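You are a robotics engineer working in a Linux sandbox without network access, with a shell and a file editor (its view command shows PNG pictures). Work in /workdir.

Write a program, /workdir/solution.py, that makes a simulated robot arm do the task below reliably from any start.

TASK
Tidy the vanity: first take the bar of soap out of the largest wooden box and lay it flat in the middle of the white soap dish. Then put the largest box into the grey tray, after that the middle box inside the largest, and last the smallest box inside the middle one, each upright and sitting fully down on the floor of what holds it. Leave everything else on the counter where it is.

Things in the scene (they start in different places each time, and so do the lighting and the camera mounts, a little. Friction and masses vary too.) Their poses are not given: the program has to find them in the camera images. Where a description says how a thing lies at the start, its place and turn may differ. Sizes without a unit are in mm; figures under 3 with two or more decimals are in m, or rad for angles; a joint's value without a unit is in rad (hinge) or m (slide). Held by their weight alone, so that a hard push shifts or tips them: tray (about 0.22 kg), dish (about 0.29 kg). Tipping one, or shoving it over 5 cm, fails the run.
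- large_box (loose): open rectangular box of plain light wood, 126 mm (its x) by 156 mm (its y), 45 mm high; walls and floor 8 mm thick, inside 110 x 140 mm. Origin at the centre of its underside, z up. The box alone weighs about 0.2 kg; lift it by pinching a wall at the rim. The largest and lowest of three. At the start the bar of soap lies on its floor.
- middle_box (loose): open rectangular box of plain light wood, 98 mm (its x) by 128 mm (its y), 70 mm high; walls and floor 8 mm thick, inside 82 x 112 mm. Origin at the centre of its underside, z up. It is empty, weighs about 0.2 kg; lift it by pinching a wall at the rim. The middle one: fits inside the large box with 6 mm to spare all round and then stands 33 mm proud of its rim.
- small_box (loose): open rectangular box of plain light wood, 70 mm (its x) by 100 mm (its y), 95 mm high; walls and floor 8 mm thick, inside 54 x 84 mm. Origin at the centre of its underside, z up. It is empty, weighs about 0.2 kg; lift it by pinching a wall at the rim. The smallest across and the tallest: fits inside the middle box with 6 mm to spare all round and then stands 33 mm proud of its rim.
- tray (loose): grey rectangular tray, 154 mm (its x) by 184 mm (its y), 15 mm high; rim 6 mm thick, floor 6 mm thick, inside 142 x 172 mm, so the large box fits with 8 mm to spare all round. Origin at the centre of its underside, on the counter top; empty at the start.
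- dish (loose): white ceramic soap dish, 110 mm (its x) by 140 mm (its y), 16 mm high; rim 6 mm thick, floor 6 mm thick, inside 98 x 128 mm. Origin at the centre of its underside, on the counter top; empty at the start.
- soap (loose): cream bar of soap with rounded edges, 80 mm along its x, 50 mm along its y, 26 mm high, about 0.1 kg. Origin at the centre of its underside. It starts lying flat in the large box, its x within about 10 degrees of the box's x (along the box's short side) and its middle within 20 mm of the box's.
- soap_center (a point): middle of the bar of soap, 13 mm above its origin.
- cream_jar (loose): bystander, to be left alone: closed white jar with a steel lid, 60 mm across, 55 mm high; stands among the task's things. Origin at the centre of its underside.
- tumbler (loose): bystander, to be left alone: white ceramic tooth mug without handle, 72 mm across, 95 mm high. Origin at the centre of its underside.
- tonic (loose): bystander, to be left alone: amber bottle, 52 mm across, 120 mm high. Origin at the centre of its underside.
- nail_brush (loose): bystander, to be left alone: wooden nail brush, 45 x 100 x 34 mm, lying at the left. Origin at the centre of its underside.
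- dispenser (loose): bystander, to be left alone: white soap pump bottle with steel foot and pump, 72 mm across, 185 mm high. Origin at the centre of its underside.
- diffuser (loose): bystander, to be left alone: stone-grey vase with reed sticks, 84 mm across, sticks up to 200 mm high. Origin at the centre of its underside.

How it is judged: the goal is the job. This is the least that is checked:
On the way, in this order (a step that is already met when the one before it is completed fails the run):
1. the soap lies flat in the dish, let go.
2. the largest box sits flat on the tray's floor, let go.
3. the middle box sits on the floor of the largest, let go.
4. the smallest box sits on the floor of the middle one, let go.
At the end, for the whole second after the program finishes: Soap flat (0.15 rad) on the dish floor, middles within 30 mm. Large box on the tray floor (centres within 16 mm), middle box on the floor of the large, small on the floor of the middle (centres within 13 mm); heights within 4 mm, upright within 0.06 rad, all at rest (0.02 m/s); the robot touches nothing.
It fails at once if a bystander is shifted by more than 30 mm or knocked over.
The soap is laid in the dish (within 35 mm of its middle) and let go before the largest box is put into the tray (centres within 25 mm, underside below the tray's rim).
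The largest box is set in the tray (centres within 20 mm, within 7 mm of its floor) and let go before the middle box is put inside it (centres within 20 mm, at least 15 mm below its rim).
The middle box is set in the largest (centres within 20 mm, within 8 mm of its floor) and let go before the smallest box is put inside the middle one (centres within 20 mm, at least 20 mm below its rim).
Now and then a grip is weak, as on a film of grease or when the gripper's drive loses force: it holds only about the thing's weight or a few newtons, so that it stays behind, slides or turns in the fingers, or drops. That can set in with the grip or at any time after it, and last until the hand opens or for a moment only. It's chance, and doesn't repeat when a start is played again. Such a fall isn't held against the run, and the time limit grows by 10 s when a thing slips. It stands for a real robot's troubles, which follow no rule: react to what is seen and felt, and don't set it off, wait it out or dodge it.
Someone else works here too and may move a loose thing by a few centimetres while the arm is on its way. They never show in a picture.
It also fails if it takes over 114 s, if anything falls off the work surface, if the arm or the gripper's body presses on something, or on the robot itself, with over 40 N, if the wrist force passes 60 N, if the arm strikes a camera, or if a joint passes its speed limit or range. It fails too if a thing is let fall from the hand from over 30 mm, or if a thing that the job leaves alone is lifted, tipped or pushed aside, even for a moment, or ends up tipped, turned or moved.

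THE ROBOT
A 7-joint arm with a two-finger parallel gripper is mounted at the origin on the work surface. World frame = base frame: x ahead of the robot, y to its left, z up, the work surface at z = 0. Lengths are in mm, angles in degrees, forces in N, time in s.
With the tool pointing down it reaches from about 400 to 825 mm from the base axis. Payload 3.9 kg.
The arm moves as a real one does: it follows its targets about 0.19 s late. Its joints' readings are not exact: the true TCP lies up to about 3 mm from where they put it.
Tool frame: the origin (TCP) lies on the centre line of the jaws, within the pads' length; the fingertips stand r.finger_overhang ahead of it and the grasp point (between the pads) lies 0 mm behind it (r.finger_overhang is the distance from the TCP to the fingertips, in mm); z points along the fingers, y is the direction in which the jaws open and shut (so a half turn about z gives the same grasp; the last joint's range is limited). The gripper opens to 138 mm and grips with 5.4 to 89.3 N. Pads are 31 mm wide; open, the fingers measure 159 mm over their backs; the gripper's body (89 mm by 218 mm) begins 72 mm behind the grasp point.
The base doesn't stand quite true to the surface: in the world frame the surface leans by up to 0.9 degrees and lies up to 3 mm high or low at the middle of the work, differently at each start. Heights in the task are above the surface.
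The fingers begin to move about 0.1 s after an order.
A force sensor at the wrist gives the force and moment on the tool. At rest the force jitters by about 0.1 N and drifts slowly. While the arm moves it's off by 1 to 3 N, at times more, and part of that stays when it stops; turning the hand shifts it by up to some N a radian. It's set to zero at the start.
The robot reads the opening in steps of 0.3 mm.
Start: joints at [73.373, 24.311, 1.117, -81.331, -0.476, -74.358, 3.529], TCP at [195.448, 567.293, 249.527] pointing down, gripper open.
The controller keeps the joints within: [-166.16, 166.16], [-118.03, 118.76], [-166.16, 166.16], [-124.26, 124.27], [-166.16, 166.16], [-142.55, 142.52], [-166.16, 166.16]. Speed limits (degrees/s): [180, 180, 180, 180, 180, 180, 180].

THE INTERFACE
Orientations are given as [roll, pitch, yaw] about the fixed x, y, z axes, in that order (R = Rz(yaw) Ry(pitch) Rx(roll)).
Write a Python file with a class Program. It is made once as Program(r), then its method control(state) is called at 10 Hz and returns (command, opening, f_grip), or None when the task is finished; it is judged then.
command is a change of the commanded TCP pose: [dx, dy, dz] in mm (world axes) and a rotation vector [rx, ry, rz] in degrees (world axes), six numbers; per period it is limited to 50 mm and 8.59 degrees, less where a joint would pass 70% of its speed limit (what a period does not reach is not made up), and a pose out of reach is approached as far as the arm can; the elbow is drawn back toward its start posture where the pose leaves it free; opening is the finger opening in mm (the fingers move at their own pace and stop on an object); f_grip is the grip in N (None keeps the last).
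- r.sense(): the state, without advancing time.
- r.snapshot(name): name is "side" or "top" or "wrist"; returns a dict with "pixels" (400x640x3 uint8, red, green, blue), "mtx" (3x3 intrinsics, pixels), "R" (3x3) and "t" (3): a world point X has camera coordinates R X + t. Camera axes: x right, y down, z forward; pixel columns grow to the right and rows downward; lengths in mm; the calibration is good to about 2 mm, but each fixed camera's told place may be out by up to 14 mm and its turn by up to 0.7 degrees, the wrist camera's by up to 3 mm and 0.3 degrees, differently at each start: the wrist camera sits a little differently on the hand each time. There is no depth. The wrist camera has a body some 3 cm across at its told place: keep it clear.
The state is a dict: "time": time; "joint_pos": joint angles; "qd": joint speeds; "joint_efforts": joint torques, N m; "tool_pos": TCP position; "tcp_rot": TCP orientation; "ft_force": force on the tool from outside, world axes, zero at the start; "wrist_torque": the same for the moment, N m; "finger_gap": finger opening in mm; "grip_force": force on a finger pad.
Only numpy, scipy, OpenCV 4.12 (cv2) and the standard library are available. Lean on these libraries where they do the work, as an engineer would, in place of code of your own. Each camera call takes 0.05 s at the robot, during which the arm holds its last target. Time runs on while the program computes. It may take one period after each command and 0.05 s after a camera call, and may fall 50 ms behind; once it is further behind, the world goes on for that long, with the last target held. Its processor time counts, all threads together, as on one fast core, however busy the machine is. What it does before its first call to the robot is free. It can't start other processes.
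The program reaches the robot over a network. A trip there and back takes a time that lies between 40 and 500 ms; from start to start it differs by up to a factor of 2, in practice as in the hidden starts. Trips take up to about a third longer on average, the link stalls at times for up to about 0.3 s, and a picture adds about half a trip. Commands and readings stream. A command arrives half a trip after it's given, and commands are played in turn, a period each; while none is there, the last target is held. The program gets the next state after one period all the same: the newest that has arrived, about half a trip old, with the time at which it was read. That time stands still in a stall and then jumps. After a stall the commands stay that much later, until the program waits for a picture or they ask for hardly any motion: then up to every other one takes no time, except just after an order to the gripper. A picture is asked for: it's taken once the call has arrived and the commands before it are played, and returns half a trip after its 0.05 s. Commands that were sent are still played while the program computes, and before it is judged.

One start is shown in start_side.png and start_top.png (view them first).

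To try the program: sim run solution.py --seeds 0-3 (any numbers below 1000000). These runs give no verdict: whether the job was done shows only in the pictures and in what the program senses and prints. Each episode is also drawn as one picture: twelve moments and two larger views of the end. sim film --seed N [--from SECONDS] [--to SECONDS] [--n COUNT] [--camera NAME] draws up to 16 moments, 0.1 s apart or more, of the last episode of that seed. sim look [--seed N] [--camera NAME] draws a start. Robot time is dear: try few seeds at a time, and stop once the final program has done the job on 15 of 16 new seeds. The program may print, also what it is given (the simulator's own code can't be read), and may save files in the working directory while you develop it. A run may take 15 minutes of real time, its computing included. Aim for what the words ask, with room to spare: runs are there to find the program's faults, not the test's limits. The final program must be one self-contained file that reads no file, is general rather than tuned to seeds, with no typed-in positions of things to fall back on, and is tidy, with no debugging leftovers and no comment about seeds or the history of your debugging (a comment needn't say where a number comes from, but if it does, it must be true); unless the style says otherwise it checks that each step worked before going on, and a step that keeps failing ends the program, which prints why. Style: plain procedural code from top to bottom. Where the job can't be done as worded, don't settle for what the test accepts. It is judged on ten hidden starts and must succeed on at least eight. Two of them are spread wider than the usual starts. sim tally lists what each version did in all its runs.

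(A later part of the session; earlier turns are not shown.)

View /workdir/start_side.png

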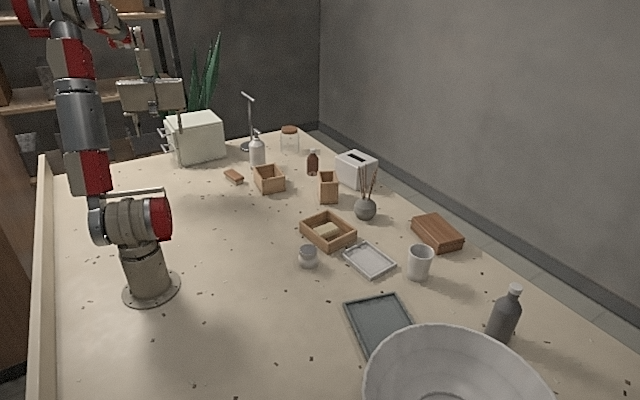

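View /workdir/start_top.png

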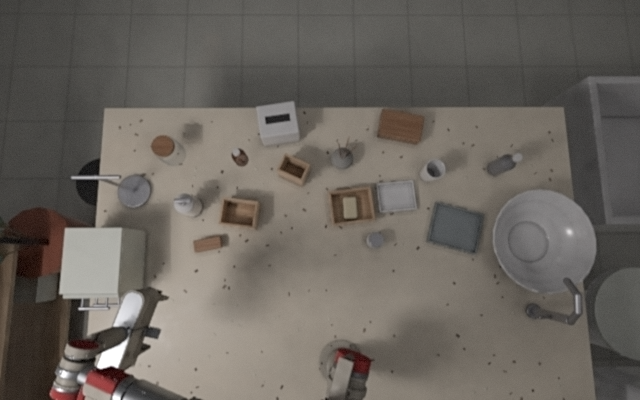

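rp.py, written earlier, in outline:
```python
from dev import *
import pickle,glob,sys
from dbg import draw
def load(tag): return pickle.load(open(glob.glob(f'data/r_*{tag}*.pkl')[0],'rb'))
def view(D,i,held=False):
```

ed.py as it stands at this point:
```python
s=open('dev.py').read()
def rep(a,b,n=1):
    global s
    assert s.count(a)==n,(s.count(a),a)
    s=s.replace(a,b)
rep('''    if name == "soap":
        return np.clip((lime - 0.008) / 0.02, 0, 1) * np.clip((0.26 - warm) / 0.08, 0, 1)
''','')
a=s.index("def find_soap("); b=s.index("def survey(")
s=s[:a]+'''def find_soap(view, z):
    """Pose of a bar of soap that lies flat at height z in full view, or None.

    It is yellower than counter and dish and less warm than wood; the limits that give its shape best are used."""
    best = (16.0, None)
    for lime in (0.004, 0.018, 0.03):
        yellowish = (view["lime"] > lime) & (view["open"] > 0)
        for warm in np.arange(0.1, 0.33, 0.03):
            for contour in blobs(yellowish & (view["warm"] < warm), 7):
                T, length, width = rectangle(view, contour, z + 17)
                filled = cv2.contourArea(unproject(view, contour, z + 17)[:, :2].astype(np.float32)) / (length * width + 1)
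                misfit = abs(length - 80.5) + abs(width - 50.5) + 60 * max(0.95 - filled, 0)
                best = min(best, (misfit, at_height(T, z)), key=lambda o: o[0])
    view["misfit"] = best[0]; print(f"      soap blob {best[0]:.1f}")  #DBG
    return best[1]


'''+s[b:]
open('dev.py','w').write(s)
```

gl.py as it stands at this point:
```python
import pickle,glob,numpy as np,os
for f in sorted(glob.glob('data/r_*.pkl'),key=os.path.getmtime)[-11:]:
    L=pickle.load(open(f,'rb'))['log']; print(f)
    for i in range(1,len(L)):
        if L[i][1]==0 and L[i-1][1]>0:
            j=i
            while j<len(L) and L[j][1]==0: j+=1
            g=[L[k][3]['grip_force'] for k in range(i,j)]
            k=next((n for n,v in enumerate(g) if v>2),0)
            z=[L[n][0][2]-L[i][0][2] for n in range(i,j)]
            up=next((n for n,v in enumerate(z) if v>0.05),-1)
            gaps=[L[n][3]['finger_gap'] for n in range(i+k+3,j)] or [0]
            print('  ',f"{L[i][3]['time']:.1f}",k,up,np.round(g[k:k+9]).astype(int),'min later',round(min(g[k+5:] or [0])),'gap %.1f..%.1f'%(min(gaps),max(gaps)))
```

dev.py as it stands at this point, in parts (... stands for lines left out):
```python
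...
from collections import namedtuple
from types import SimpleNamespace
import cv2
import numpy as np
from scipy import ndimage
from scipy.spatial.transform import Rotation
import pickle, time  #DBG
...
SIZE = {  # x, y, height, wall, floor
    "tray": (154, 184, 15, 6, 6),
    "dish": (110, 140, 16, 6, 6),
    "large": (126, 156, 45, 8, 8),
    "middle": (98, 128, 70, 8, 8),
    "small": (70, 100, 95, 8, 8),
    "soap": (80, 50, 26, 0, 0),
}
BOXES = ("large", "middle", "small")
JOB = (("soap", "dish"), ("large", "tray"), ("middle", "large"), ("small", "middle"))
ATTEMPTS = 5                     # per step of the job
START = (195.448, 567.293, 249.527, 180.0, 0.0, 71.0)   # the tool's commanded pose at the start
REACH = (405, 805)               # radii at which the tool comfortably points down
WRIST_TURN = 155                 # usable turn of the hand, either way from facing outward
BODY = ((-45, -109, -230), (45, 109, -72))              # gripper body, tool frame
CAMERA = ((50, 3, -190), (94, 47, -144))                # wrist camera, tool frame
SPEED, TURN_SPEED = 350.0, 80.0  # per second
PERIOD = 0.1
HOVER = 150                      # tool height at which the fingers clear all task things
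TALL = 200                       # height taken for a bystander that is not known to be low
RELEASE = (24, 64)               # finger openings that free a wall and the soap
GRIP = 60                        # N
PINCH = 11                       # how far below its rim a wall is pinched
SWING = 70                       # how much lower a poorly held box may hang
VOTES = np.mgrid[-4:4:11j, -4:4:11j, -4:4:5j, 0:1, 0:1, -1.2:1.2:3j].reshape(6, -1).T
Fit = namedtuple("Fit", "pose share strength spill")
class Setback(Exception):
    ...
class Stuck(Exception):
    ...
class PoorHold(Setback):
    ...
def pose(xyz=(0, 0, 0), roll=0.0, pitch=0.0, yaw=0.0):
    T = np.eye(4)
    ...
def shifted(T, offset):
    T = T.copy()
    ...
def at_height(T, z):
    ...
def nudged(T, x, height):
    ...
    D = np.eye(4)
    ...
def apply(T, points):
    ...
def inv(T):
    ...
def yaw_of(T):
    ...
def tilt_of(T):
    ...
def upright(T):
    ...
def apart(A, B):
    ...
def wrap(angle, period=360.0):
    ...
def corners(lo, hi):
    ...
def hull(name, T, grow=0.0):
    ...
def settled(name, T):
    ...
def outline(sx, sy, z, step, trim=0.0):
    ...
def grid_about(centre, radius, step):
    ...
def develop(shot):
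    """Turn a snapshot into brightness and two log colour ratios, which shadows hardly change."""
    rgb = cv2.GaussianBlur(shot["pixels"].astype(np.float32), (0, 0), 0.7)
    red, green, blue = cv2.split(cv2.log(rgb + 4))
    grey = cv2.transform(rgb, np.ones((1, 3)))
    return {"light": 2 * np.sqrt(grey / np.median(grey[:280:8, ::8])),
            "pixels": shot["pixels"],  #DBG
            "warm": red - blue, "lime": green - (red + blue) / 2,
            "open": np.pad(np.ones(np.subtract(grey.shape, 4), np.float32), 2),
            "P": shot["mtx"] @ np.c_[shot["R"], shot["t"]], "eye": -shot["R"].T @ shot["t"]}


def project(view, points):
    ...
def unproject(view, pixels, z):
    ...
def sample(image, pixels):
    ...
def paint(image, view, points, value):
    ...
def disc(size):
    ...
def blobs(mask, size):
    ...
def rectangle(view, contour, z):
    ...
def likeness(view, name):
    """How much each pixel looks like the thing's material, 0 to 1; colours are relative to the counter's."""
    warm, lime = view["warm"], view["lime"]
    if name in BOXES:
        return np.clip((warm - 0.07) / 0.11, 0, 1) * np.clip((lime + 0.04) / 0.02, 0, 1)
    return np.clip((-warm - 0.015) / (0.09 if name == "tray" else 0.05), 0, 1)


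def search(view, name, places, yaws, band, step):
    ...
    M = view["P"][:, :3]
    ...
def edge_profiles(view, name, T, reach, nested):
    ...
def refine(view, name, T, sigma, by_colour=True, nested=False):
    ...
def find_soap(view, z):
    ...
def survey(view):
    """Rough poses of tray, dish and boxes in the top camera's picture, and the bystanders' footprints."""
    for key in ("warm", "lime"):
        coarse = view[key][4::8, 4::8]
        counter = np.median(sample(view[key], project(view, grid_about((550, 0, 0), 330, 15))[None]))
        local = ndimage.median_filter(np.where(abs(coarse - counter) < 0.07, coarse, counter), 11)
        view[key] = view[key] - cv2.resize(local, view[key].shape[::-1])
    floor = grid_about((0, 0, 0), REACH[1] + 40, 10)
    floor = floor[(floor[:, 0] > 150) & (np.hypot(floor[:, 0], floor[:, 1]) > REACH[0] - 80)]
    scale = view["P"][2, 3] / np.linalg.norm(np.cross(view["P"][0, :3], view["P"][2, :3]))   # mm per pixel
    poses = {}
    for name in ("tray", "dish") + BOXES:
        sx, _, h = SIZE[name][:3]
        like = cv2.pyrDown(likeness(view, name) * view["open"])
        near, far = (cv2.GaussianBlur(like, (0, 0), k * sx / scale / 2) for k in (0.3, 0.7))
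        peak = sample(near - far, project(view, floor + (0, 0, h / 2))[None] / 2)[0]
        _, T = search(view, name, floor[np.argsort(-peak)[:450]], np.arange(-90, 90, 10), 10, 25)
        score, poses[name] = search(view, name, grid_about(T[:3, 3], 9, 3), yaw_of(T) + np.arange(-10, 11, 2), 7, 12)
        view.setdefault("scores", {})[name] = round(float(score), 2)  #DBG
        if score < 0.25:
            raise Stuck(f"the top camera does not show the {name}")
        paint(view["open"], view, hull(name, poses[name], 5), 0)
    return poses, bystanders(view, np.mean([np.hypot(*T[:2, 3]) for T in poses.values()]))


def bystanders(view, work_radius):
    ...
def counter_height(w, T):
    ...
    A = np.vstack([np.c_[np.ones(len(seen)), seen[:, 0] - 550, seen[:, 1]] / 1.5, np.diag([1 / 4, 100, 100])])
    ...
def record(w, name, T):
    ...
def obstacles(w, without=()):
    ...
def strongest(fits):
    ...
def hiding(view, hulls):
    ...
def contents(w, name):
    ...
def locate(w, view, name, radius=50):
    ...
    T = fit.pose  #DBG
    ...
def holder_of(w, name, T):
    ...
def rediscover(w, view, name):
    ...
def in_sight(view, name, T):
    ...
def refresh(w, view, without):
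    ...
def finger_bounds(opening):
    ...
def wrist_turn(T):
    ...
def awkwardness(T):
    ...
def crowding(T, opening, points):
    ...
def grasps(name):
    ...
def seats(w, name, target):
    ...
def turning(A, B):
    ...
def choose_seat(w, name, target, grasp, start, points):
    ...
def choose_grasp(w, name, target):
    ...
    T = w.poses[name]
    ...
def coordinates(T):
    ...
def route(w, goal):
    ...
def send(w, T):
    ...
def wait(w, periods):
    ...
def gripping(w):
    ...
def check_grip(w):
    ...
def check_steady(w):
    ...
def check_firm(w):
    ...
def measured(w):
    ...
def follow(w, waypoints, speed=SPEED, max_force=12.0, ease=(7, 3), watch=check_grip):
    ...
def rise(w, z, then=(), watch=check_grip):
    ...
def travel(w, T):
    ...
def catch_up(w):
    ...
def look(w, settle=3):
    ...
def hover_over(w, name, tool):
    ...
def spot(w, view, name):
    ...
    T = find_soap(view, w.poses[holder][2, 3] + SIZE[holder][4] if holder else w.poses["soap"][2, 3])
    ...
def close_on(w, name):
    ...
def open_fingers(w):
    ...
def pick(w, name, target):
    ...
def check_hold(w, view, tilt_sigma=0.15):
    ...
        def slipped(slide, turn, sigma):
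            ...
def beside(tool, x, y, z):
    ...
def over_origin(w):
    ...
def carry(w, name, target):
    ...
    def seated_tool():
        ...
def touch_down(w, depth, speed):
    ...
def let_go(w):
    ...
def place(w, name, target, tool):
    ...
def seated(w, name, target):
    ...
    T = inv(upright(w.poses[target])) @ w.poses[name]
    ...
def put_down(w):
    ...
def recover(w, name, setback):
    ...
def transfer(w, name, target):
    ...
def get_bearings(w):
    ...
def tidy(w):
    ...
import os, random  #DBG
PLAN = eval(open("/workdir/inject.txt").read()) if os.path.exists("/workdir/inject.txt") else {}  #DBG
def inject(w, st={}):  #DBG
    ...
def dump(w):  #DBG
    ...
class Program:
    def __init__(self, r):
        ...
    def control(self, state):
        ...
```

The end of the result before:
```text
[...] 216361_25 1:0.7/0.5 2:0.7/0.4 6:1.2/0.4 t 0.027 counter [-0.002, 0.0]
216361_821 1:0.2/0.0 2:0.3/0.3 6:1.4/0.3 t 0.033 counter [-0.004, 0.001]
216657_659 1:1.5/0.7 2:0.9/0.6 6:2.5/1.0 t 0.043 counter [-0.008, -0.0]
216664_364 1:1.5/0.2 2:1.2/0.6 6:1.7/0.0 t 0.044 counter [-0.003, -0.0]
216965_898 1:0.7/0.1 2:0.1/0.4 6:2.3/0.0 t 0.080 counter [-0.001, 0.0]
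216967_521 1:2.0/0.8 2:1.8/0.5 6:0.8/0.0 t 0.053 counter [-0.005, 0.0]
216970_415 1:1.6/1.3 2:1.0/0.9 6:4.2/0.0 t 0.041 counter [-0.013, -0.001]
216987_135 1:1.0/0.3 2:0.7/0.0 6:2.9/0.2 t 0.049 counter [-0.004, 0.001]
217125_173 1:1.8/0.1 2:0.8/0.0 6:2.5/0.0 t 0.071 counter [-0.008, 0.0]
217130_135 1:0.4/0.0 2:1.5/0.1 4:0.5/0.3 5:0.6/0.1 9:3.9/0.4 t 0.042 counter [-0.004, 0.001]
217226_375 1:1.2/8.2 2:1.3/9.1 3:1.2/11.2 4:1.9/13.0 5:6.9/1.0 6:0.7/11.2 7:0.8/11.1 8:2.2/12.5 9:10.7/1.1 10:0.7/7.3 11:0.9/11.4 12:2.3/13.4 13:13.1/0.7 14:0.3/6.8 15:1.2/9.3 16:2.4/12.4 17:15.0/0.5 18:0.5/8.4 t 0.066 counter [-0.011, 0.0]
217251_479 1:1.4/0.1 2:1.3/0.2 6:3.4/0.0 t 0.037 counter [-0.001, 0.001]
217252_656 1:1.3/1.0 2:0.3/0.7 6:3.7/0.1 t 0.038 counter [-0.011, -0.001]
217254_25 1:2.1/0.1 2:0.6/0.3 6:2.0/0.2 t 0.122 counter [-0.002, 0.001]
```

```bash
cd /workdir; cat t1.py; time sim look --seed 500 --camera top; ls data/top_* | head -3
```

```text
from dev import *
import pickle,glob,time,sys
D=pickle.load(open(sorted(glob.glob('data/p_*.pkl'))[0],'rb'))
ims=[]
s0=int(sys.argv[1])
for s in range(s0,s0+30):
    c=dict(D['top']); c['pixels']=cv2.imread(f'data/top_{s}.png')[...,::-1].copy()
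    t=time.process_time(); v=develop(c); P,taken=survey(v); t=time.process_time()-t
    print(s,round(t,2),v['scores'],len(taken))
    im=c['pixels'][...,::-1].copy()
    for n,T in P.items():
        sx,sy,h=SIZE[n][:3]
        q=project(v,apply(T,np.array([[-sx/2,-sy/2,h],[sx/2,-sy/2,h],[sx/2,sy/2,h],[-sx/2,sy/2,h]])))
        cv2.polylines(im,[(q*16).astype(np.int32)],True,dict(tray=(255,0,0),dish=(255,255,0),large=(0,0,255),middle=(0,255,0),small=(255,0,255))[n],1,8,4)
    q=project(v,taken*(1,1,0)).astype(int); ok=(q[:,0]>0)&(q[:,0]<640)&(q[:,1]>0)&(q[:,1]<400)
    for (a,b),z in zip(q[ok],taken[ok,2]): im[b,a]=(0,0,255) if z>100 else (0,255,0) if z>50 else (255,0,0)
    ims.append(im[95:300,150:530])
cv2.imwrite('m.png',np.vstack([np.hstack(ims[i:i+5]) for i in range(0,30,5)]))
picture: /workdir/pics/look_33.png
data/top_1.png
data/top_10.png
data/top_11.png

real	0m2.461s
user	0m0.037s
sys	0m0.012s
```

```bash
cd /workdir; for s in $(seq 500 529); do p=$(sim look --seed $s --camera top | awk '{print $2}'); cp $p data/top_$s.png; done; python3 t1.py 500
```

View /workdir/m.png

```text
500 0.15 {'tray': 0.63, 'dish': 0.89, 'large': 0.57, 'middle': 0.49, 'small': 0.45} 1091
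501 0.11 {'tray': 0.8, 'dish': 0.85, 'large': 0.73, 'middle': 0.76, 'small': 0.85} 1119
502 0.1 {'tray': 0.81, 'dish': 0.95, 'large': 0.73, 'middle': 0.58, 'small': 0.57} 1072
503 0.1 {'tray': 0.74, 'dish': 0.86, 'large': 0.88, 'middle': 0.85, 'small': 0.8} 1108
504 0.1 {'tray': 0.78, 'dish': 0.85, 'large': 0.75, 'middle': 0.74, 'small': 0.6} 1104
505 0.1 {'tray': 0.76, 'dish': 0.76, 'large': 0.82, 'middle': 0.95, 'small': 0.81} 1077
506 0.1 {'tray': 0.79, 'dish': 0.89, 'large': 0.79, 'middle': 0.63, 'small': 0.59} 1119
507 0.1 {'tray': 0.78, 'dish': 0.89, 'large': 0.81, 'middle': 0.87, 'small': 0.82} 1050
508 0.11 {'tray': 0.79, 'dish': 0.88, 'large': 0.59, 'middle': 0.57, 'small': 0.38} 1161
509 0.1 {'tray': 0.75, 'dish': 0.87, 'large': 0.73, 'middle': 0.61, 'small': 0.71} 1067
510 0.1 {'tray': 0.8, 'dish': 0.87, 'large': 0.6, 'middle': 0.52, 'small': 0.5} 1166
511 0.11 {'tray': 0.78, 'dish': 0.83, 'large': 0.77, 'middle': 0.65, 'small': 0.78} 1205
Traceback (most recent call last):
  File "/workdir/t1.py", line 8, in <module>
    t=time.process_time(); v=develop(c); P,taken=survey(v); t=time.process_time()-t
                                                 ~~~~~~^^^
  File "/workdir/dev.py", line 344, in survey
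    raise Stuck(f"the top camera does not show the {name}")
dev.Stuck: the top camera does not show the small
```

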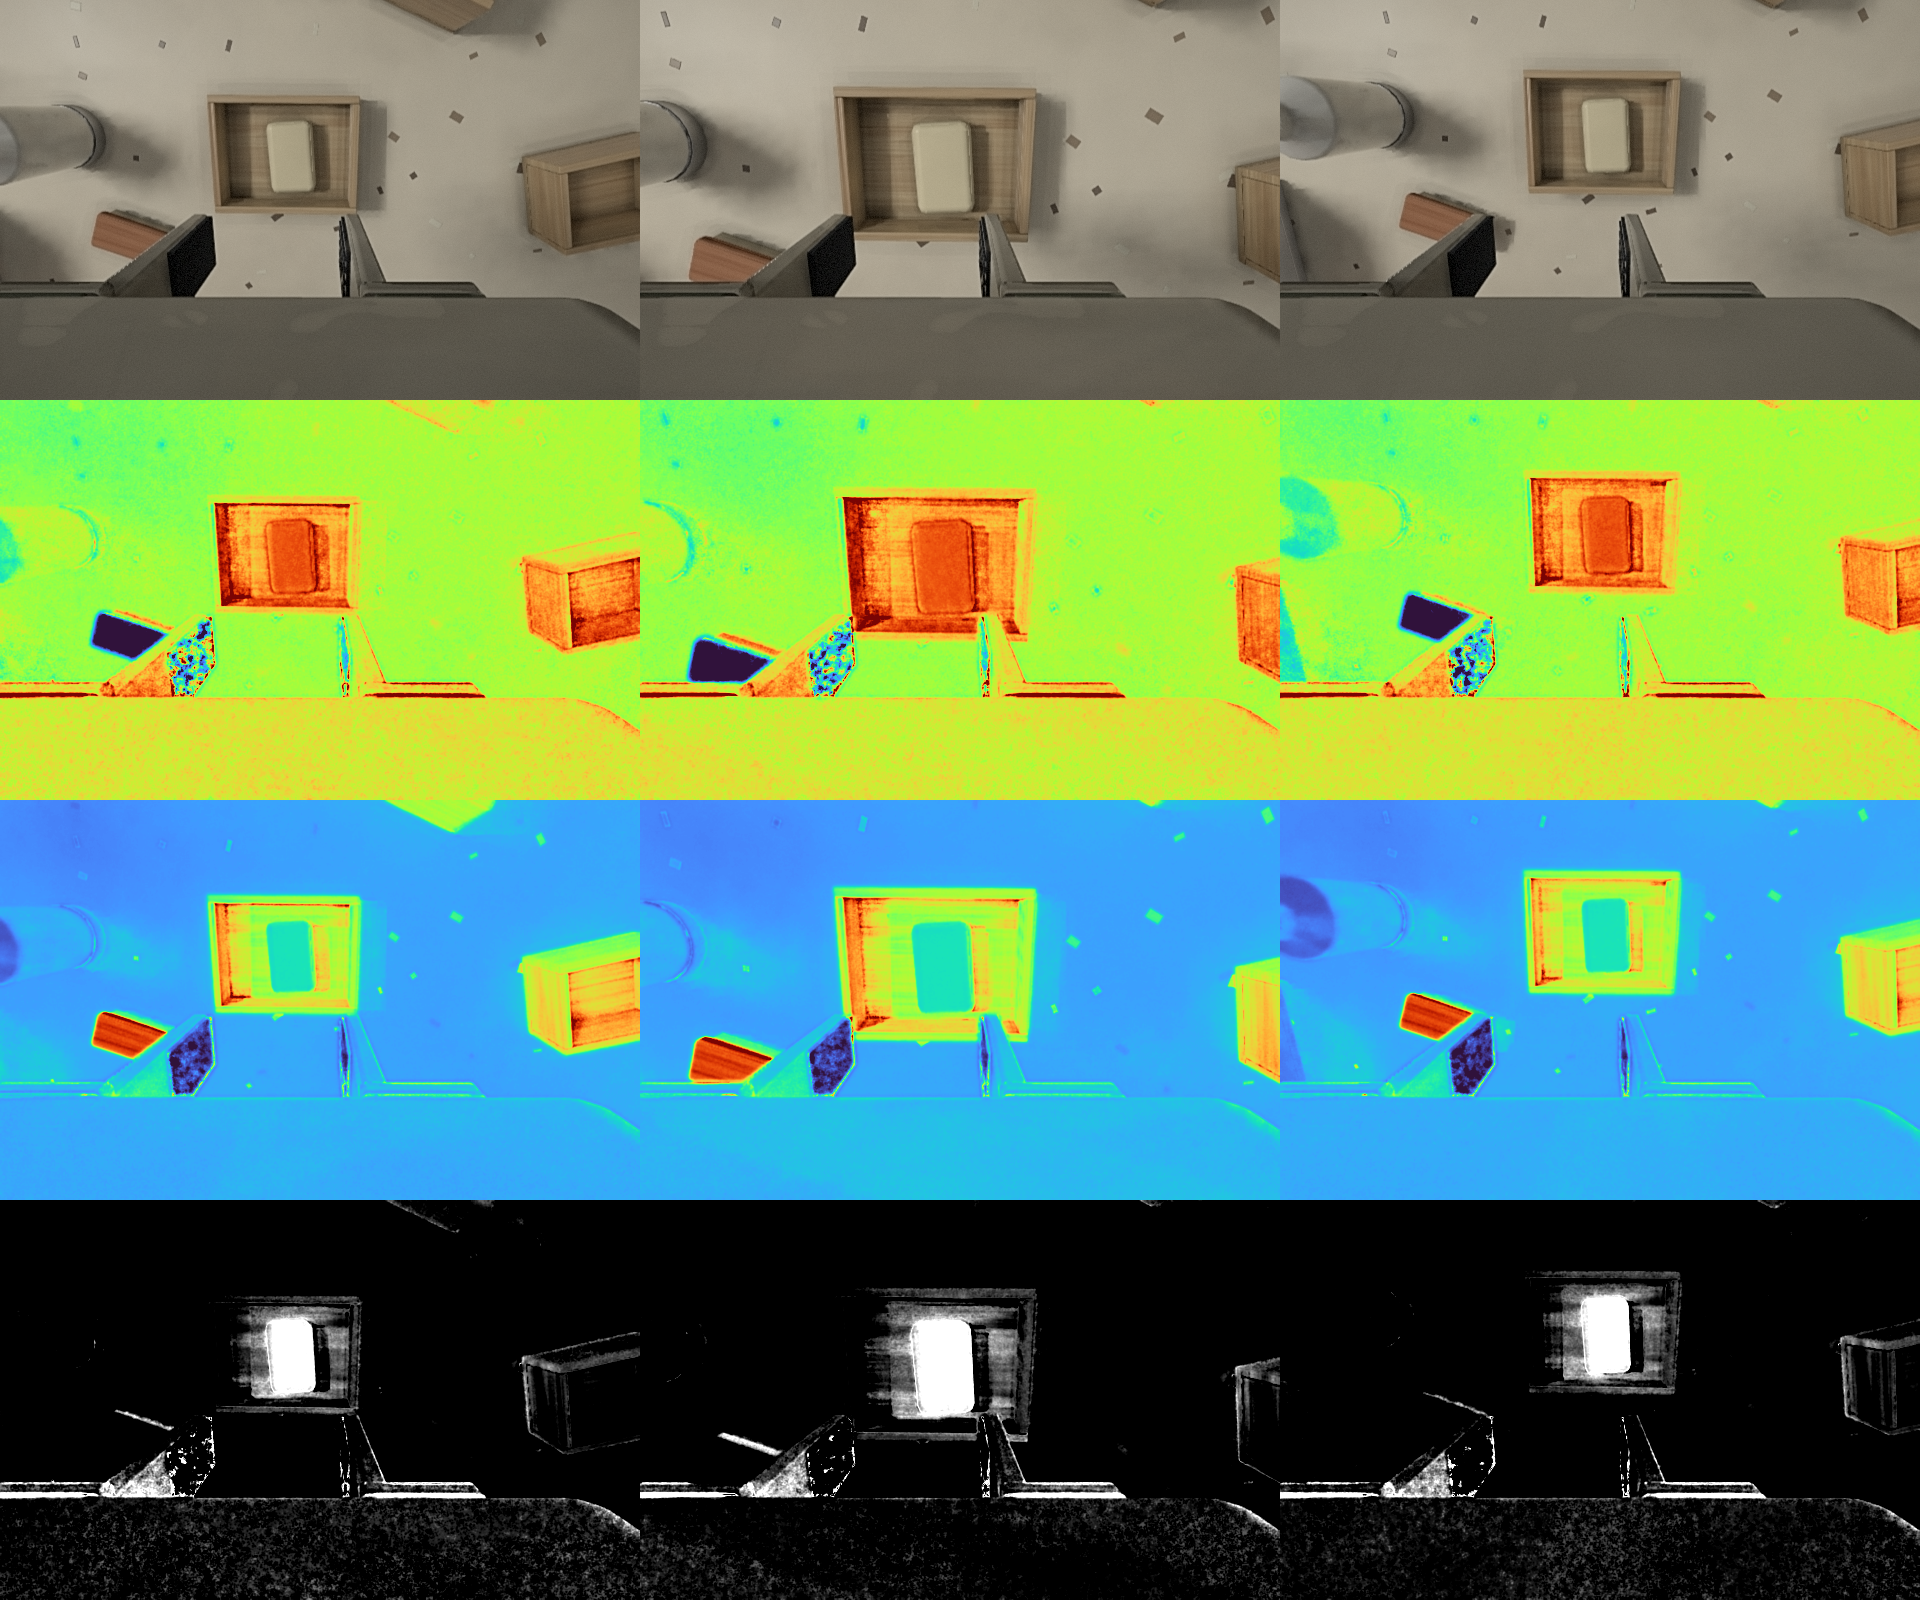

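```bash
cd /workdir; cat > z5.py <<'E'
from dev import *
import pickle,glob,sys
D=pickle.load(open(sorted(glob.glob('data/p_*.pkl'))[0],'rb'))
ims=[]
for s in sys.argv[1:]:
    c=dict(D['top']); c['pixels']=cv2.imread(f'data/top_{s}.png')[...,::-1].copy()
    v=develop(c)
    try: survey(v)
    except Stuck as e: print(e)
    print(v['scores'])
    cr=lambda a: cv2.resize(a[100:300,150:520],None,fx=1.7,fy=1.7)
    ims.append(np.vstack([cr(c['pixels'][...,::-1]),cr(cv2.applyColorMap(np.clip(128+v['lime']*2500,0,255).astype(np.uint8),cv2.COLORMAP_TURBO)),cr(cv2.applyColorMap(np.clip(60+v['warm']*500,0,255).astype(np.uint8),cv2.COLORMAP_TURBO)),cr(cv2.cvtColor((likeness(v,'small')*(0.5+0.5*v['open'])*255).astype(np.uint8),8))]))
cv2.imwrite('m.png',np.hstack(ims))
E
python3 z5.py 512 508 503
```

View /workdir/m.png

```text
the top camera does not show the small
{'tray': 0.79, 'dish': 0.79, 'large': 0.52, 'middle': 0.71, 'small': 0.03}
{'tray': 0.79, 'dish': 0.88, 'large': 0.59, 'middle': 0.57, 'small': 0.38}
{'tray': 0.74, 'dish': 0.86, 'large': 0.88, 'middle': 0.85, 'small': 0.8}
```

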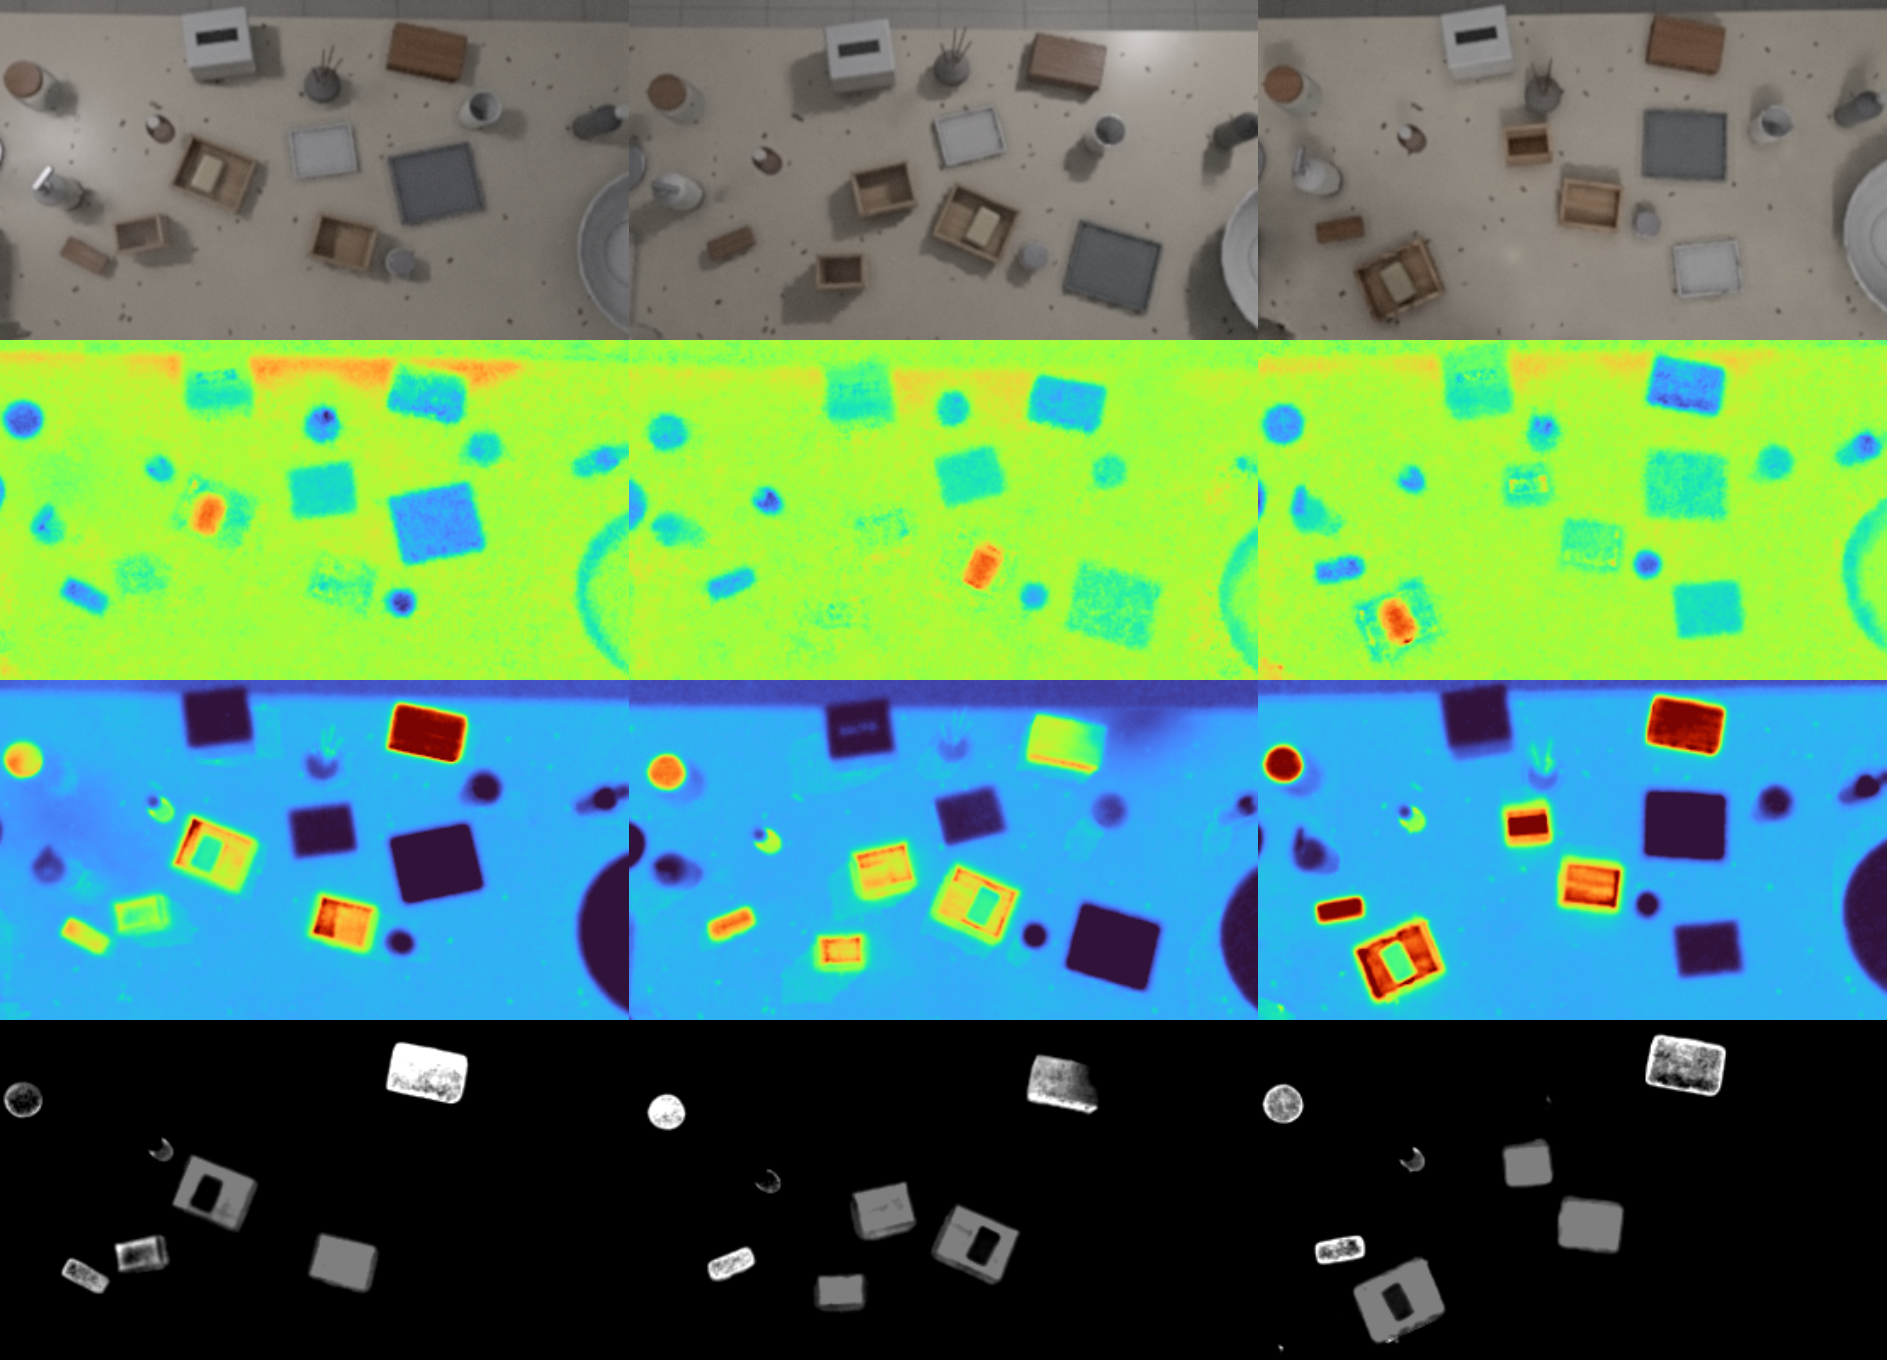

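```bash
cd /workdir; cat > z6.py <<'E'
from rp import *
import os
res=[]
for f in sorted(glob.glob('data/r_*.pkl'),key=os.path.getmtime)[-16:]:
    D=pickle.load(open(f,'rb'))
    for i,V in enumerate(D['views'][:-1]):
        if 'shot' not in V or 'poses' not in D['views'][i+1]: continue
        for name in {d[0] for d in V['dbg']}&set(BOXES):
            T=D['views'][i+1]['poses'][name]; d=[x for x in V['dbg'] if x[0]==name]
            if len(d)!=2 or min(apart(x[1],T) for x in d)>2 or T[2,3]>15: continue
            v=view(D,i)
            if name=='large' and D['views'][i+1]['poses']['middle'][2,3]>8 and apart(D['views'][i+1]['poses']['middle'],T)<10: v=hiding(v,[hull('middle',D['views'][i+1]['poses']['middle'],1)])
            _,S=search(v,name,grid_about(T[:3,3]+(14,-9,0),50,6),yaw_of(T)+np.arange(-22,27,6),6,16)
            sc,S=search(v,name,grid_about(S[:3,3],6,2),yaw_of(S)+np.arange(-4,5),3,10)
            res.append((sc,apart(S,T),f[9:15],i,name))
a=np.array([r[:2] for r in res]); np.set_printoptions(precision=2)
print(len(a),'score pct',np.percentile(a[:,0],[0,10,50]),'err pct',np.percentile(a[:,1],[50,90,97,100])); print([(round(r[1]),)+r[2:] for r in res if r[1]>5])
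E
python3 z6.py; cat > ed.py <<'E'
s=open('dev.py').read()
def rep(a,b,n=1):
    global s
    assert s.count(a)==n,(s.count(a),a)
    s=s.replace(a,b)
rep('''        return np.clip((warm - 0.07) / 0.11, 0, 1) * np.clip((lime + 0.04) / 0.02, 0, 1)
''','''        near = np.ones((int(70 / view["scale"]),) * 2, np.uint8)
        wood = cv2.dilate(cv2.blur(warm, (5, 5)), near).clip(0.12, 0.25)    # glare makes it pale in places
        return np.clip((warm / wood - 0.28) / 0.44, 0, 1) * np.clip((lime + 0.04) / 0.02, 0, 1)
''')
rep('''    grey = cv2.transform(rgb, np.ones((1, 3)))
''','''    grey = cv2.transform(rgb, np.ones((1, 3)))
    eye = -shot["R"].T @ shot["t"]
''')
rep('''"eye": -shot["R"].T @ shot["t"]}''','''"eye": eye,
            "scale": eye[2] / shot["mtx"][0, 0]}   # mm per pixel on the counter''')
rep('''    scale = view["P"][2, 3] / np.linalg.norm(np.cross(view["P"][0, :3], view["P"][2, :3]))   # mm per pixel
''','')
rep("k * sx / scale / 2",'k * sx / view["scale"] / 2')
open('dev.py','w').write(s)
E
python3 ed.py; python3 z6.py; python3 t1.py 1 | awk '{print $1,$2,$4,$6,$8,$10,$12}' | paste - -; cp m.png m2.png; python3 t1.py 500 | awk '{print $1,$2,$4,$6,$8,$10,$12}' | paste - -
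```

View /workdir/m.png

```text
166 score pct [0.32 0.4  0.66] err pct [1.   2.24 3.61 4.12]
[]
166 score pct [0.32 0.4  0.66] err pct [1.   2.24 3.61 4.12]
[]
1 0.18 0.77, 0.93, 0.76, 0.73, 0.82}	2 0.12 0.82, 0.85, 0.86, 0.94, 0.85}
3 0.11 0.77, 0.83, 0.7, 0.79, 0.73}	4 0.11 0.78, 0.93, 0.9, 0.92, 0.87}
5 0.17 0.79, 0.88, 0.69, 0.76, 0.55}	6 0.11 0.71, 0.87, 0.73, 0.62, 0.58}
7 0.11 0.78, 0.92, 0.85, 0.72, 0.92}	8 0.11 0.74, 0.89, 0.66, 0.53, 0.56}
9 0.1 0.75, 0.91, 0.78, 0.8, 0.83}	10 0.11 0.73, 0.91, 0.67, 0.68, 0.72}
11 0.11 0.79, 0.85, 0.82, 0.69, 0.83}	12 0.11 0.74, 0.7, 0.68, 0.85, 0.68}
13 0.11 0.8, 0.87, 0.7, 0.65, 0.64}	14 0.11 0.79, 0.75, 0.77, 0.79, 0.44}
15 0.11 0.67, 0.81, 0.6, 0.53, 0.67}	16 0.11 0.59, 0.87, 0.79, 0.75, 0.87}
17 0.11 0.78, 0.8, 0.68, 0.55, 0.42}	18 0.11 0.79, 0.79, 0.86, 0.75, 0.89}
19 0.11 0.75, 0.74, 0.65, 0.78, 0.82}	20 0.11 0.55, 0.84, 0.8, 0.72, 0.72}
21 0.11 0.77, 0.86, 0.65, 0.68, 0.57}	22 0.11 0.63, 0.87, 0.6, 0.73, 0.68}
23 0.15 0.72, 0.89, 0.7, 0.74, 0.84}	24 0.11 0.71, 0.85, 0.76, 0.71, 0.66}
25 0.11 0.79, 0.61, 0.55, 0.62, 0.6}	26 0.11 0.68, 0.88, 0.68, 0.57, 0.71}
27 0.11 0.76, 0.82, 0.84, 0.9, 0.78}	28 0.11 0.79, 0.88, 0.7, 0.65, 0.6}
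29 0.11 0.78, 0.9, 0.71, 0.76, 0.6}	30 0.11 0.75, 0.7, 0.75, 0.69, 0.72}
500 0.16 0.63, 0.89, 0.72, 0.65, 0.51}	501 0.12 0.8, 0.85, 0.73, 0.76, 0.85}
502 0.11 0.81, 0.95, 0.77, 0.58, 0.57}	503 0.11 0.74, 0.86, 0.88, 0.85, 0.8}
504 0.11 0.78, 0.85, 0.75, 0.74, 0.6}	505 0.12 0.76, 0.76, 0.83, 0.95, 0.81}
506 0.13 0.79, 0.89, 0.79, 0.63, 0.59}	507 0.13 0.78, 0.89, 0.81, 0.87, 0.82}
508 0.11 0.79, 0.88, 0.7, 0.63, 0.4}	509 0.11 0.75, 0.87, 0.72, 0.61, 0.71}
510 0.12 0.8, 0.87, 0.7, 0.54, 0.5}	511 0.12 0.78, 0.83, 0.77, 0.65, 0.78}
512 0.12 0.79, 0.79, 0.72, 0.71, 0.7}	513 0.12 0.73, 0.9, 0.7, 0.71, 0.57}
514 0.12 0.74, 0.8, 0.65, 0.73, 0.62}	515 0.13 0.77, 0.59, 0.62, 0.82, 0.69}
516 0.16 0.69, 0.85, 0.7, 0.69, 0.7}	517 0.16 0.78, 0.84, 0.78, 0.69, 0.91}
518 0.18 0.71, 0.84, 0.89, 0.89, 0.96}	519 0.2 0.5, 0.89, 0.54, 0.63, 0.54}
520 0.17 0.72, 0.55, 0.7, 0.73, 0.71}	521 0.13 0.7, 0.86, 0.63, 0.67, 0.66}
522 0.11 0.71, 0.91, 0.79, 0.88, 0.73}	523 0.11 0.69, 0.73, 0.81, 0.78, 0.69}
524 0.11 0.78, 0.89, 0.6, 0.68, 0.76}	525 0.11 0.7, 0.84, 0.88, 0.86, 0.87}
526 0.11 0.72, 0.7, 0.77, 0.75, 0.48}	527 0.11 0.78, 0.88, 0.78, 0.73, 0.87}
528 0.11 0.76, 0.87, 0.64, 0.58, 0.36}	529 0.11 0.79, 0.91, 0.76, 0.81, 0.8}
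```

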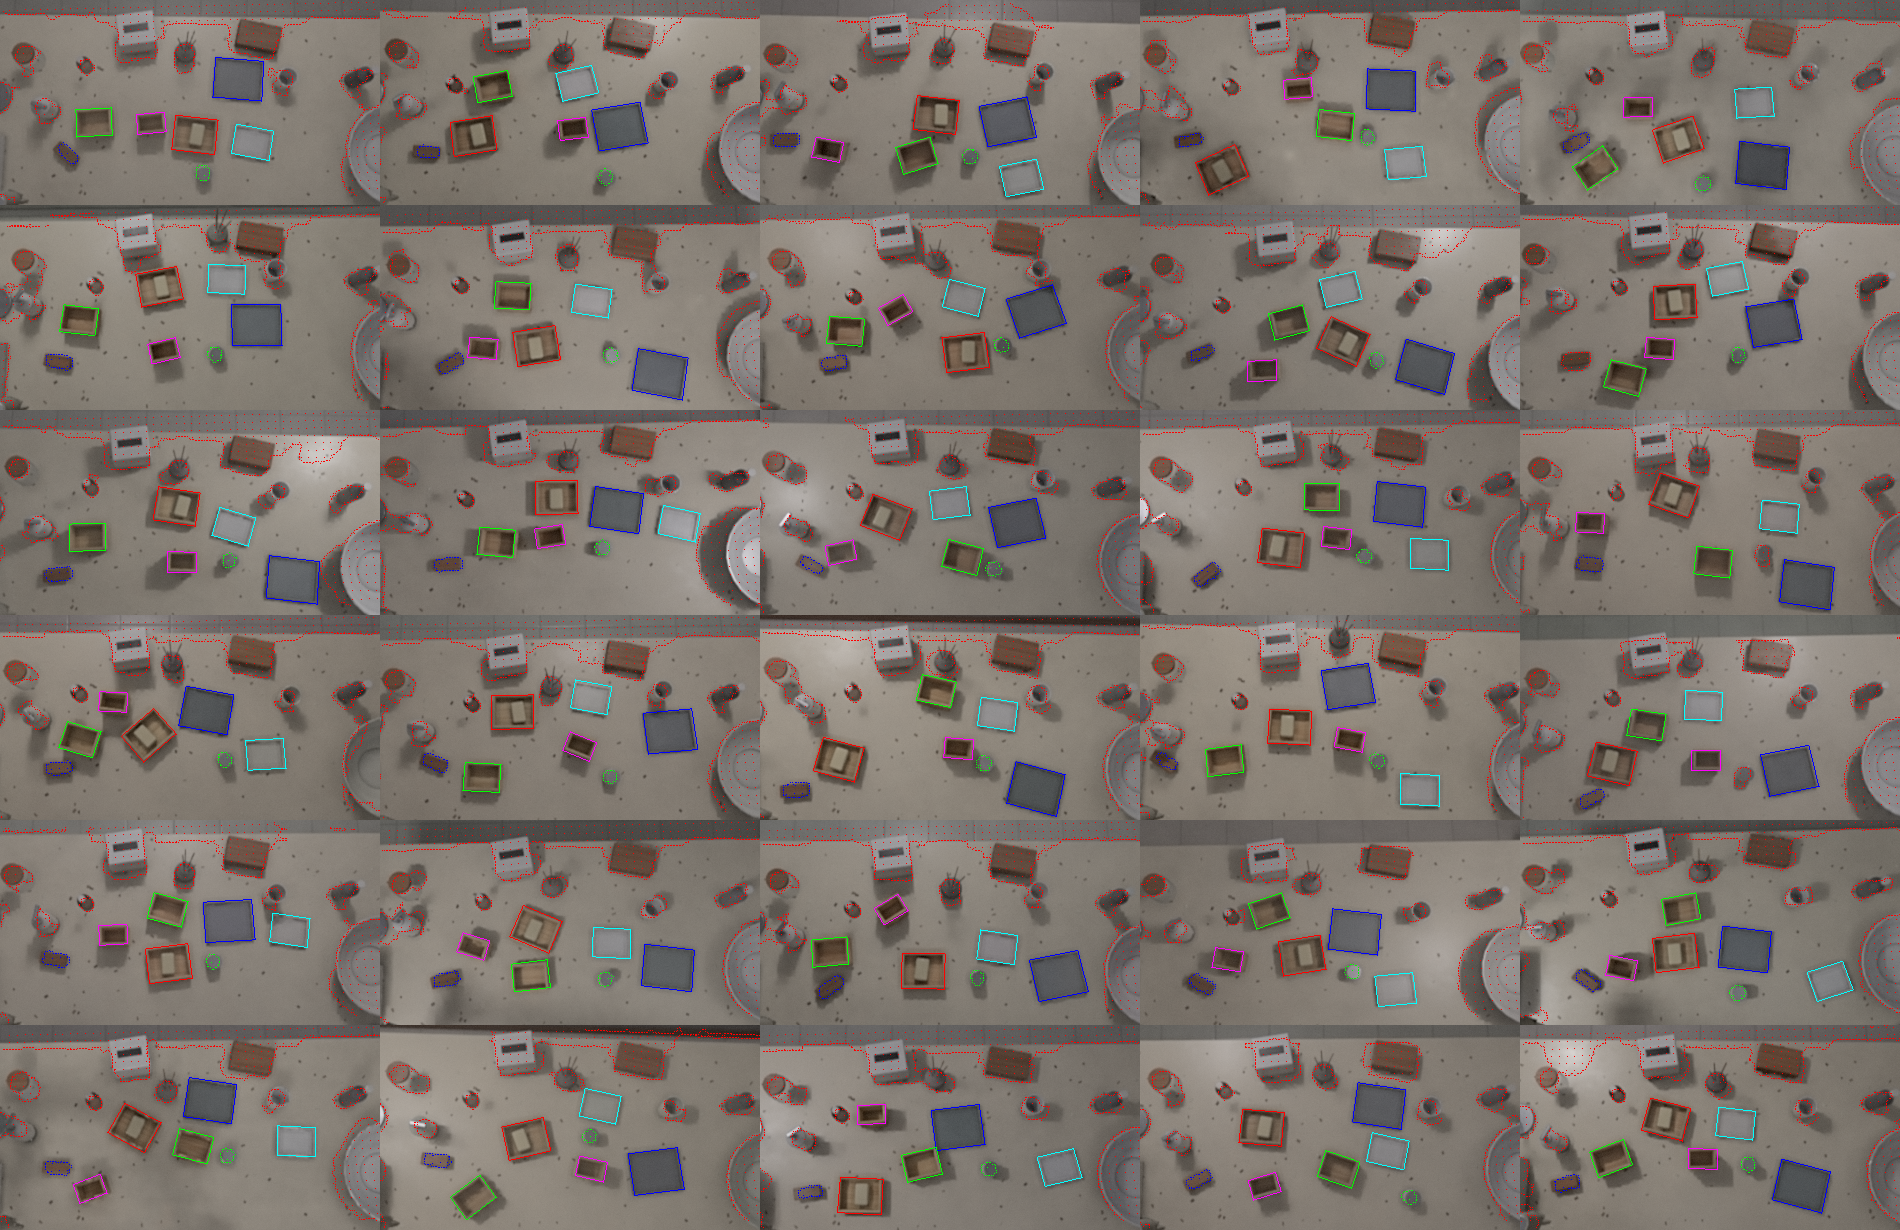

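```bash
cd /workdir; sed -i 's/if score < 0.25:/if score < 0.2:/' dev.py; sim run dev.py --seeds 48,512,516,519 > o.txt; grep -v "held \|: score\|soap blob\|look \|cand" o.txt | cut -c1-200
```

```text
seed 48: ran (79.75 s, 1.24 s of it while the program computed)
  peaks (forces smoothed over 0.04 s; joint_speed as a share of its limit): {'wrist_N': 13.06, 'joint_speed': 0.31}; upsets: ['dish was moved 16 mm at 11.8 s']
  printed:
    {'tray': 0.81, 'dish': 0.91, 'large': 0.65, 'middle': 0.69, 'small': 0.53}
          grasp cost 0.8 [520. 307.  27. 180.   0.  -2.] crowding 0.0 awk 0.0
      soap t=3.4
          grasp cost 0.4 [513.2 322.1  19.  180.    0.    1.6] crowding 0.0 awk 0.0
          grasp cost 0.4 [512.4 321.8  18.9 180.    0.    1.3] crowding 0.0 awk 0.0
          landed -0.4 from expected [0. 0.]
          seated soap: [ 2.2 -0.4  6. ] yaw -89.5
      large t=21.0
          grasp cost 1.9 [457.  329.1  25.9 180.    0.  -92.5] crowding 0.0 awk 0.0
          grasp cost 1.0 [457.7 324.3  25.9 180.    0.  -92.4] crowding 0.0 awk 0.0
          landed 1.6 from expected [ 0.3 -0.6]
          seated large: [ 1.4 -1.8  6.2] yaw -0.1
      middle t=39.9
          grasp cost 1.1 [422.3 -25.2  59.  180.    0.  -80. ] crowding 0.0 awk 0.0
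          grasp cost 0.5 [423.8 -32.6  53.3 180.    0.  -78.6] crowding 0.0 awk 0.0
          landed -0.2 from expected [-0.1  0.1]
          seated middle: [1.  0.5 7.5] yaw -0.0
      small t=57.9
          grasp cost 2.0 [673.4 135.2  84.  180.    0.  -26. ] crowding 0.0 awk 0.0
          grasp cost 2.0 [672.4 131.3  76.4 180.    0.  -25.6] crowding 0.0 awk 0.0
          landed -0.9 from expected [ 0.3 -0.4]
          seated small: [ 0.2 -2.1  7. ] yaw -0.2
    done
    saved 217484_375
seed 512: ran (76.93 s, 0.84 s of it while the program computed)
  peaks (forces smoothed over 0.04 s; joint_speed as a share of its limit): {'wrist_N': 10.18, 'joint_speed': 0.44}
  printed:
    {'tray': 0.79, 'dish': 0.83, 'large': 0.67, 'middle': 0.66, 'small': 0.75}
          grasp cost 4.3 [577.  214.   29.1 180.  -15.  -22. ] crowding 0.6 awk 0.0
      soap t=3.6
          grasp cost 4.6 [580.4 243.1  28.1 180.  -15.  -22. ] crowding 1.6 awk 0.0
          grasp cost 4.7 [580.6 242.9  27.4 180.  -15.  -21.9] crowding 1.6 awk 0.0
          landed -0.2 from expected [ 0.8 -0.2]
          seated soap: [ 1.8 -1.4  6. ] yaw -0.1
      large t=20.7
          grasp cost 1.4 [636.2 207.7  32.3 180.    0.   69.5] crowding 0.0 awk 0.0
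          grasp cost 0.8 [637.1 207.   31.9 180.    0.   69.3] crowding 0.0 awk 0.0
          landed 1.4 from expected [ 0.6 -0.4]
          seated large: [ 0.5 -0.5  7.2] yaw -0.6
      middle t=38.2
          grasp cost 1.0 [480.5 -59.5  59.  180.    0.   76. ] crowding 0.0 awk 0.0
          grasp cost 0.5 [482.8 -62.3  60.4 180.    0.   75.8] crowding 0.0 awk 0.0
          landed -0.4 from expected [ 0.5 -0.1]
          seated middle: [-0.2 -0.5  7.4] yaw -0.3
      small t=55.3
          grasp cost 1.6 [477.1 380.8  84.  180.    0.  102. ] crowding 0.0 awk 0.0
          grasp cost 0.7 [477.  381.2  81.4 180.    0.  101.6] crowding 0.0 awk 0.0
          landed 0.2 from expected [0.2 0. ]
          seated small: [-1.2  0.4  8.4] yaw -0.2
    done
    saved 217485_654
seed 516: ran (80.08 s, 0.77 s of it while the program computed)
  peaks (forces smoothed over 0.04 s; joint_speed as a share of its limit): {'wrist_N': 13.75, 'joint_speed': 0.57}; upsets: ['dish was moved 31 mm at 11.8 s']
  printed:
    {'tray': 0.76, 'dish': 0.85, 'large': 0.74, 'middle': 0.71, 'small': 0.7}
          grasp cost 5.9 [650.  223.   29.1 180.  -15.   -0. ] crowding 1.1 awk 0.0
      soap t=3.5
          grasp cost 8.4 [648.5 184.4  31.1 180.  -30.    8.7] crowding 1.8 awk 0.0
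          grasp cost 7.8 [648.2 183.6  31.1 180.  -30.    7.2] crowding 1.4 awk 0.0
          landed -0.9 from expected [ 1.4 -0.3]
          seated soap: [3.9 1.7 6. ] yaw -0.5
      large t=21.7
          grasp cost 2.2 [592.  199.4  33.9 180.    0.  -89.8] crowding 0.0 awk 0.0
          grasp cost 0.6 [596.9 200.1  34.3 180.    0.  -89.7] crowding 0.0 awk 0.0
          landed -1.4 from expected [ 1.5 -1.2]
          seated large: [ 2.  -0.6  5.1] yaw 0.2
      middle t=41.1
          grasp cost 2.3 [399.3 245.3  59.  180.    0.   -4. ] crowding 0.0 awk 0.0
          grasp cost 2.1 [406.1 250.8  58.2 180.    0.   -3.5] crowding 0.0 awk 0.0
          REFIT middle: share 0.77 str 1.01 spill 0 [ 0.7 -0.2  0.2] [-0.1 -0.5  0.1]
          landed -1.0 from expected [-0.1 -0.4]
          seated middle: [-0.6 -0.5  7.6] yaw 0.3
      small t=60.3
          grasp cost 2.3 [495.2 -88.6  84.  180.    0.  -18. ] crowding 0.0 awk 0.0
          grasp cost 1.6 [497.3 -84.5  81.2 180.    0.  -22.8] crowding 0.0 awk 0.0
          landed -0.5 from expected [ 0.3 -0.1]
          seated small: [-1.7  0.   7.6] yaw -0.5
    done
    saved 217488_200
seed 519: ran (79.0 s, 0.78 s of it while the program computed)
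  peaks (forces smoothed over 0.04 s; joint_speed as a share of its limit): {'wrist_N': 14.07, 'joint_speed': 0.3}
  printed:
    {'tray': 0.57, 'dish': 0.86, 'large': 0.54, 'middle': 0.64, 'small': 0.54}
          grasp cost 2.2 [450. 350.  27. 180.   0. -12.] crowding 0.0 awk 0.0
      soap t=3.4
          grasp cost 1.8 [466.1 375.5  28.6 180.    0.  -14.8] crowding 0.3 awk 0.0
          grasp cost 1.9 [465.4 375.9  28.3 180.    0.  -14.8] crowding 0.4 awk 0.0
    8.0 s: the grip on the soap is weak
    9.4 s: the grip on the soap is weak
          landed 0.5 from expected [ 0.5 -0.1]
          seated soap: [ 0.3 -1.   6. ] yaw 0.2
      large t=23.1
          grasp cost 1.6 [517.7 348.6  35.3 180.    0.   78.5] crowding 0.0 awk 0.0
          grasp cost 0.9 [520.4 348.   35.4 180.    0.   78.6] crowding 0.0 awk 0.0
          landed 1.8 from expected [ 0.1 -0.1]
          seated large: [ 0.4 -0.3  7.3] yaw 0.2
      middle t=41.2
          grasp cost 2.0 [586.8 174.2  59.  180.    0.  -10. ] crowding 0.0 awk 0.0
          grasp cost 1.8 [583.6 167.2  58.8 180.    0.  -11.4] crowding 0.0 awk 0.0
          landed -0.1 from expected [ 0.1 -0.2]
          seated middle: [-0.1 -0.5  7.8] yaw -0.1
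      small t=59.3
          grasp cost 1.0 [498.2  18.1  84.  180.    0.   86. ] crowding 0.0 awk 0.0
          grasp cost 0.5 [496.6  15.5  83.  180.    0.   88.3] crowding 0.0 awk 0.0
          landed -1.3 from expected [ 0.2 -0.1]
          seated small: [-0.5 -0.   6.7] yaw -0.1
    done
    saved 217485_986
seed 48 drawn, picture: /workdir/pics/film_32_48.png
seed 512 drawn, picture: /workdir/pics/film_32_512.png
seed 516 drawn, picture: /workdir/pics/film_32_516.png
seed 519 drawn, picture: /workdir/pics/film_32_519.png
4 run
```

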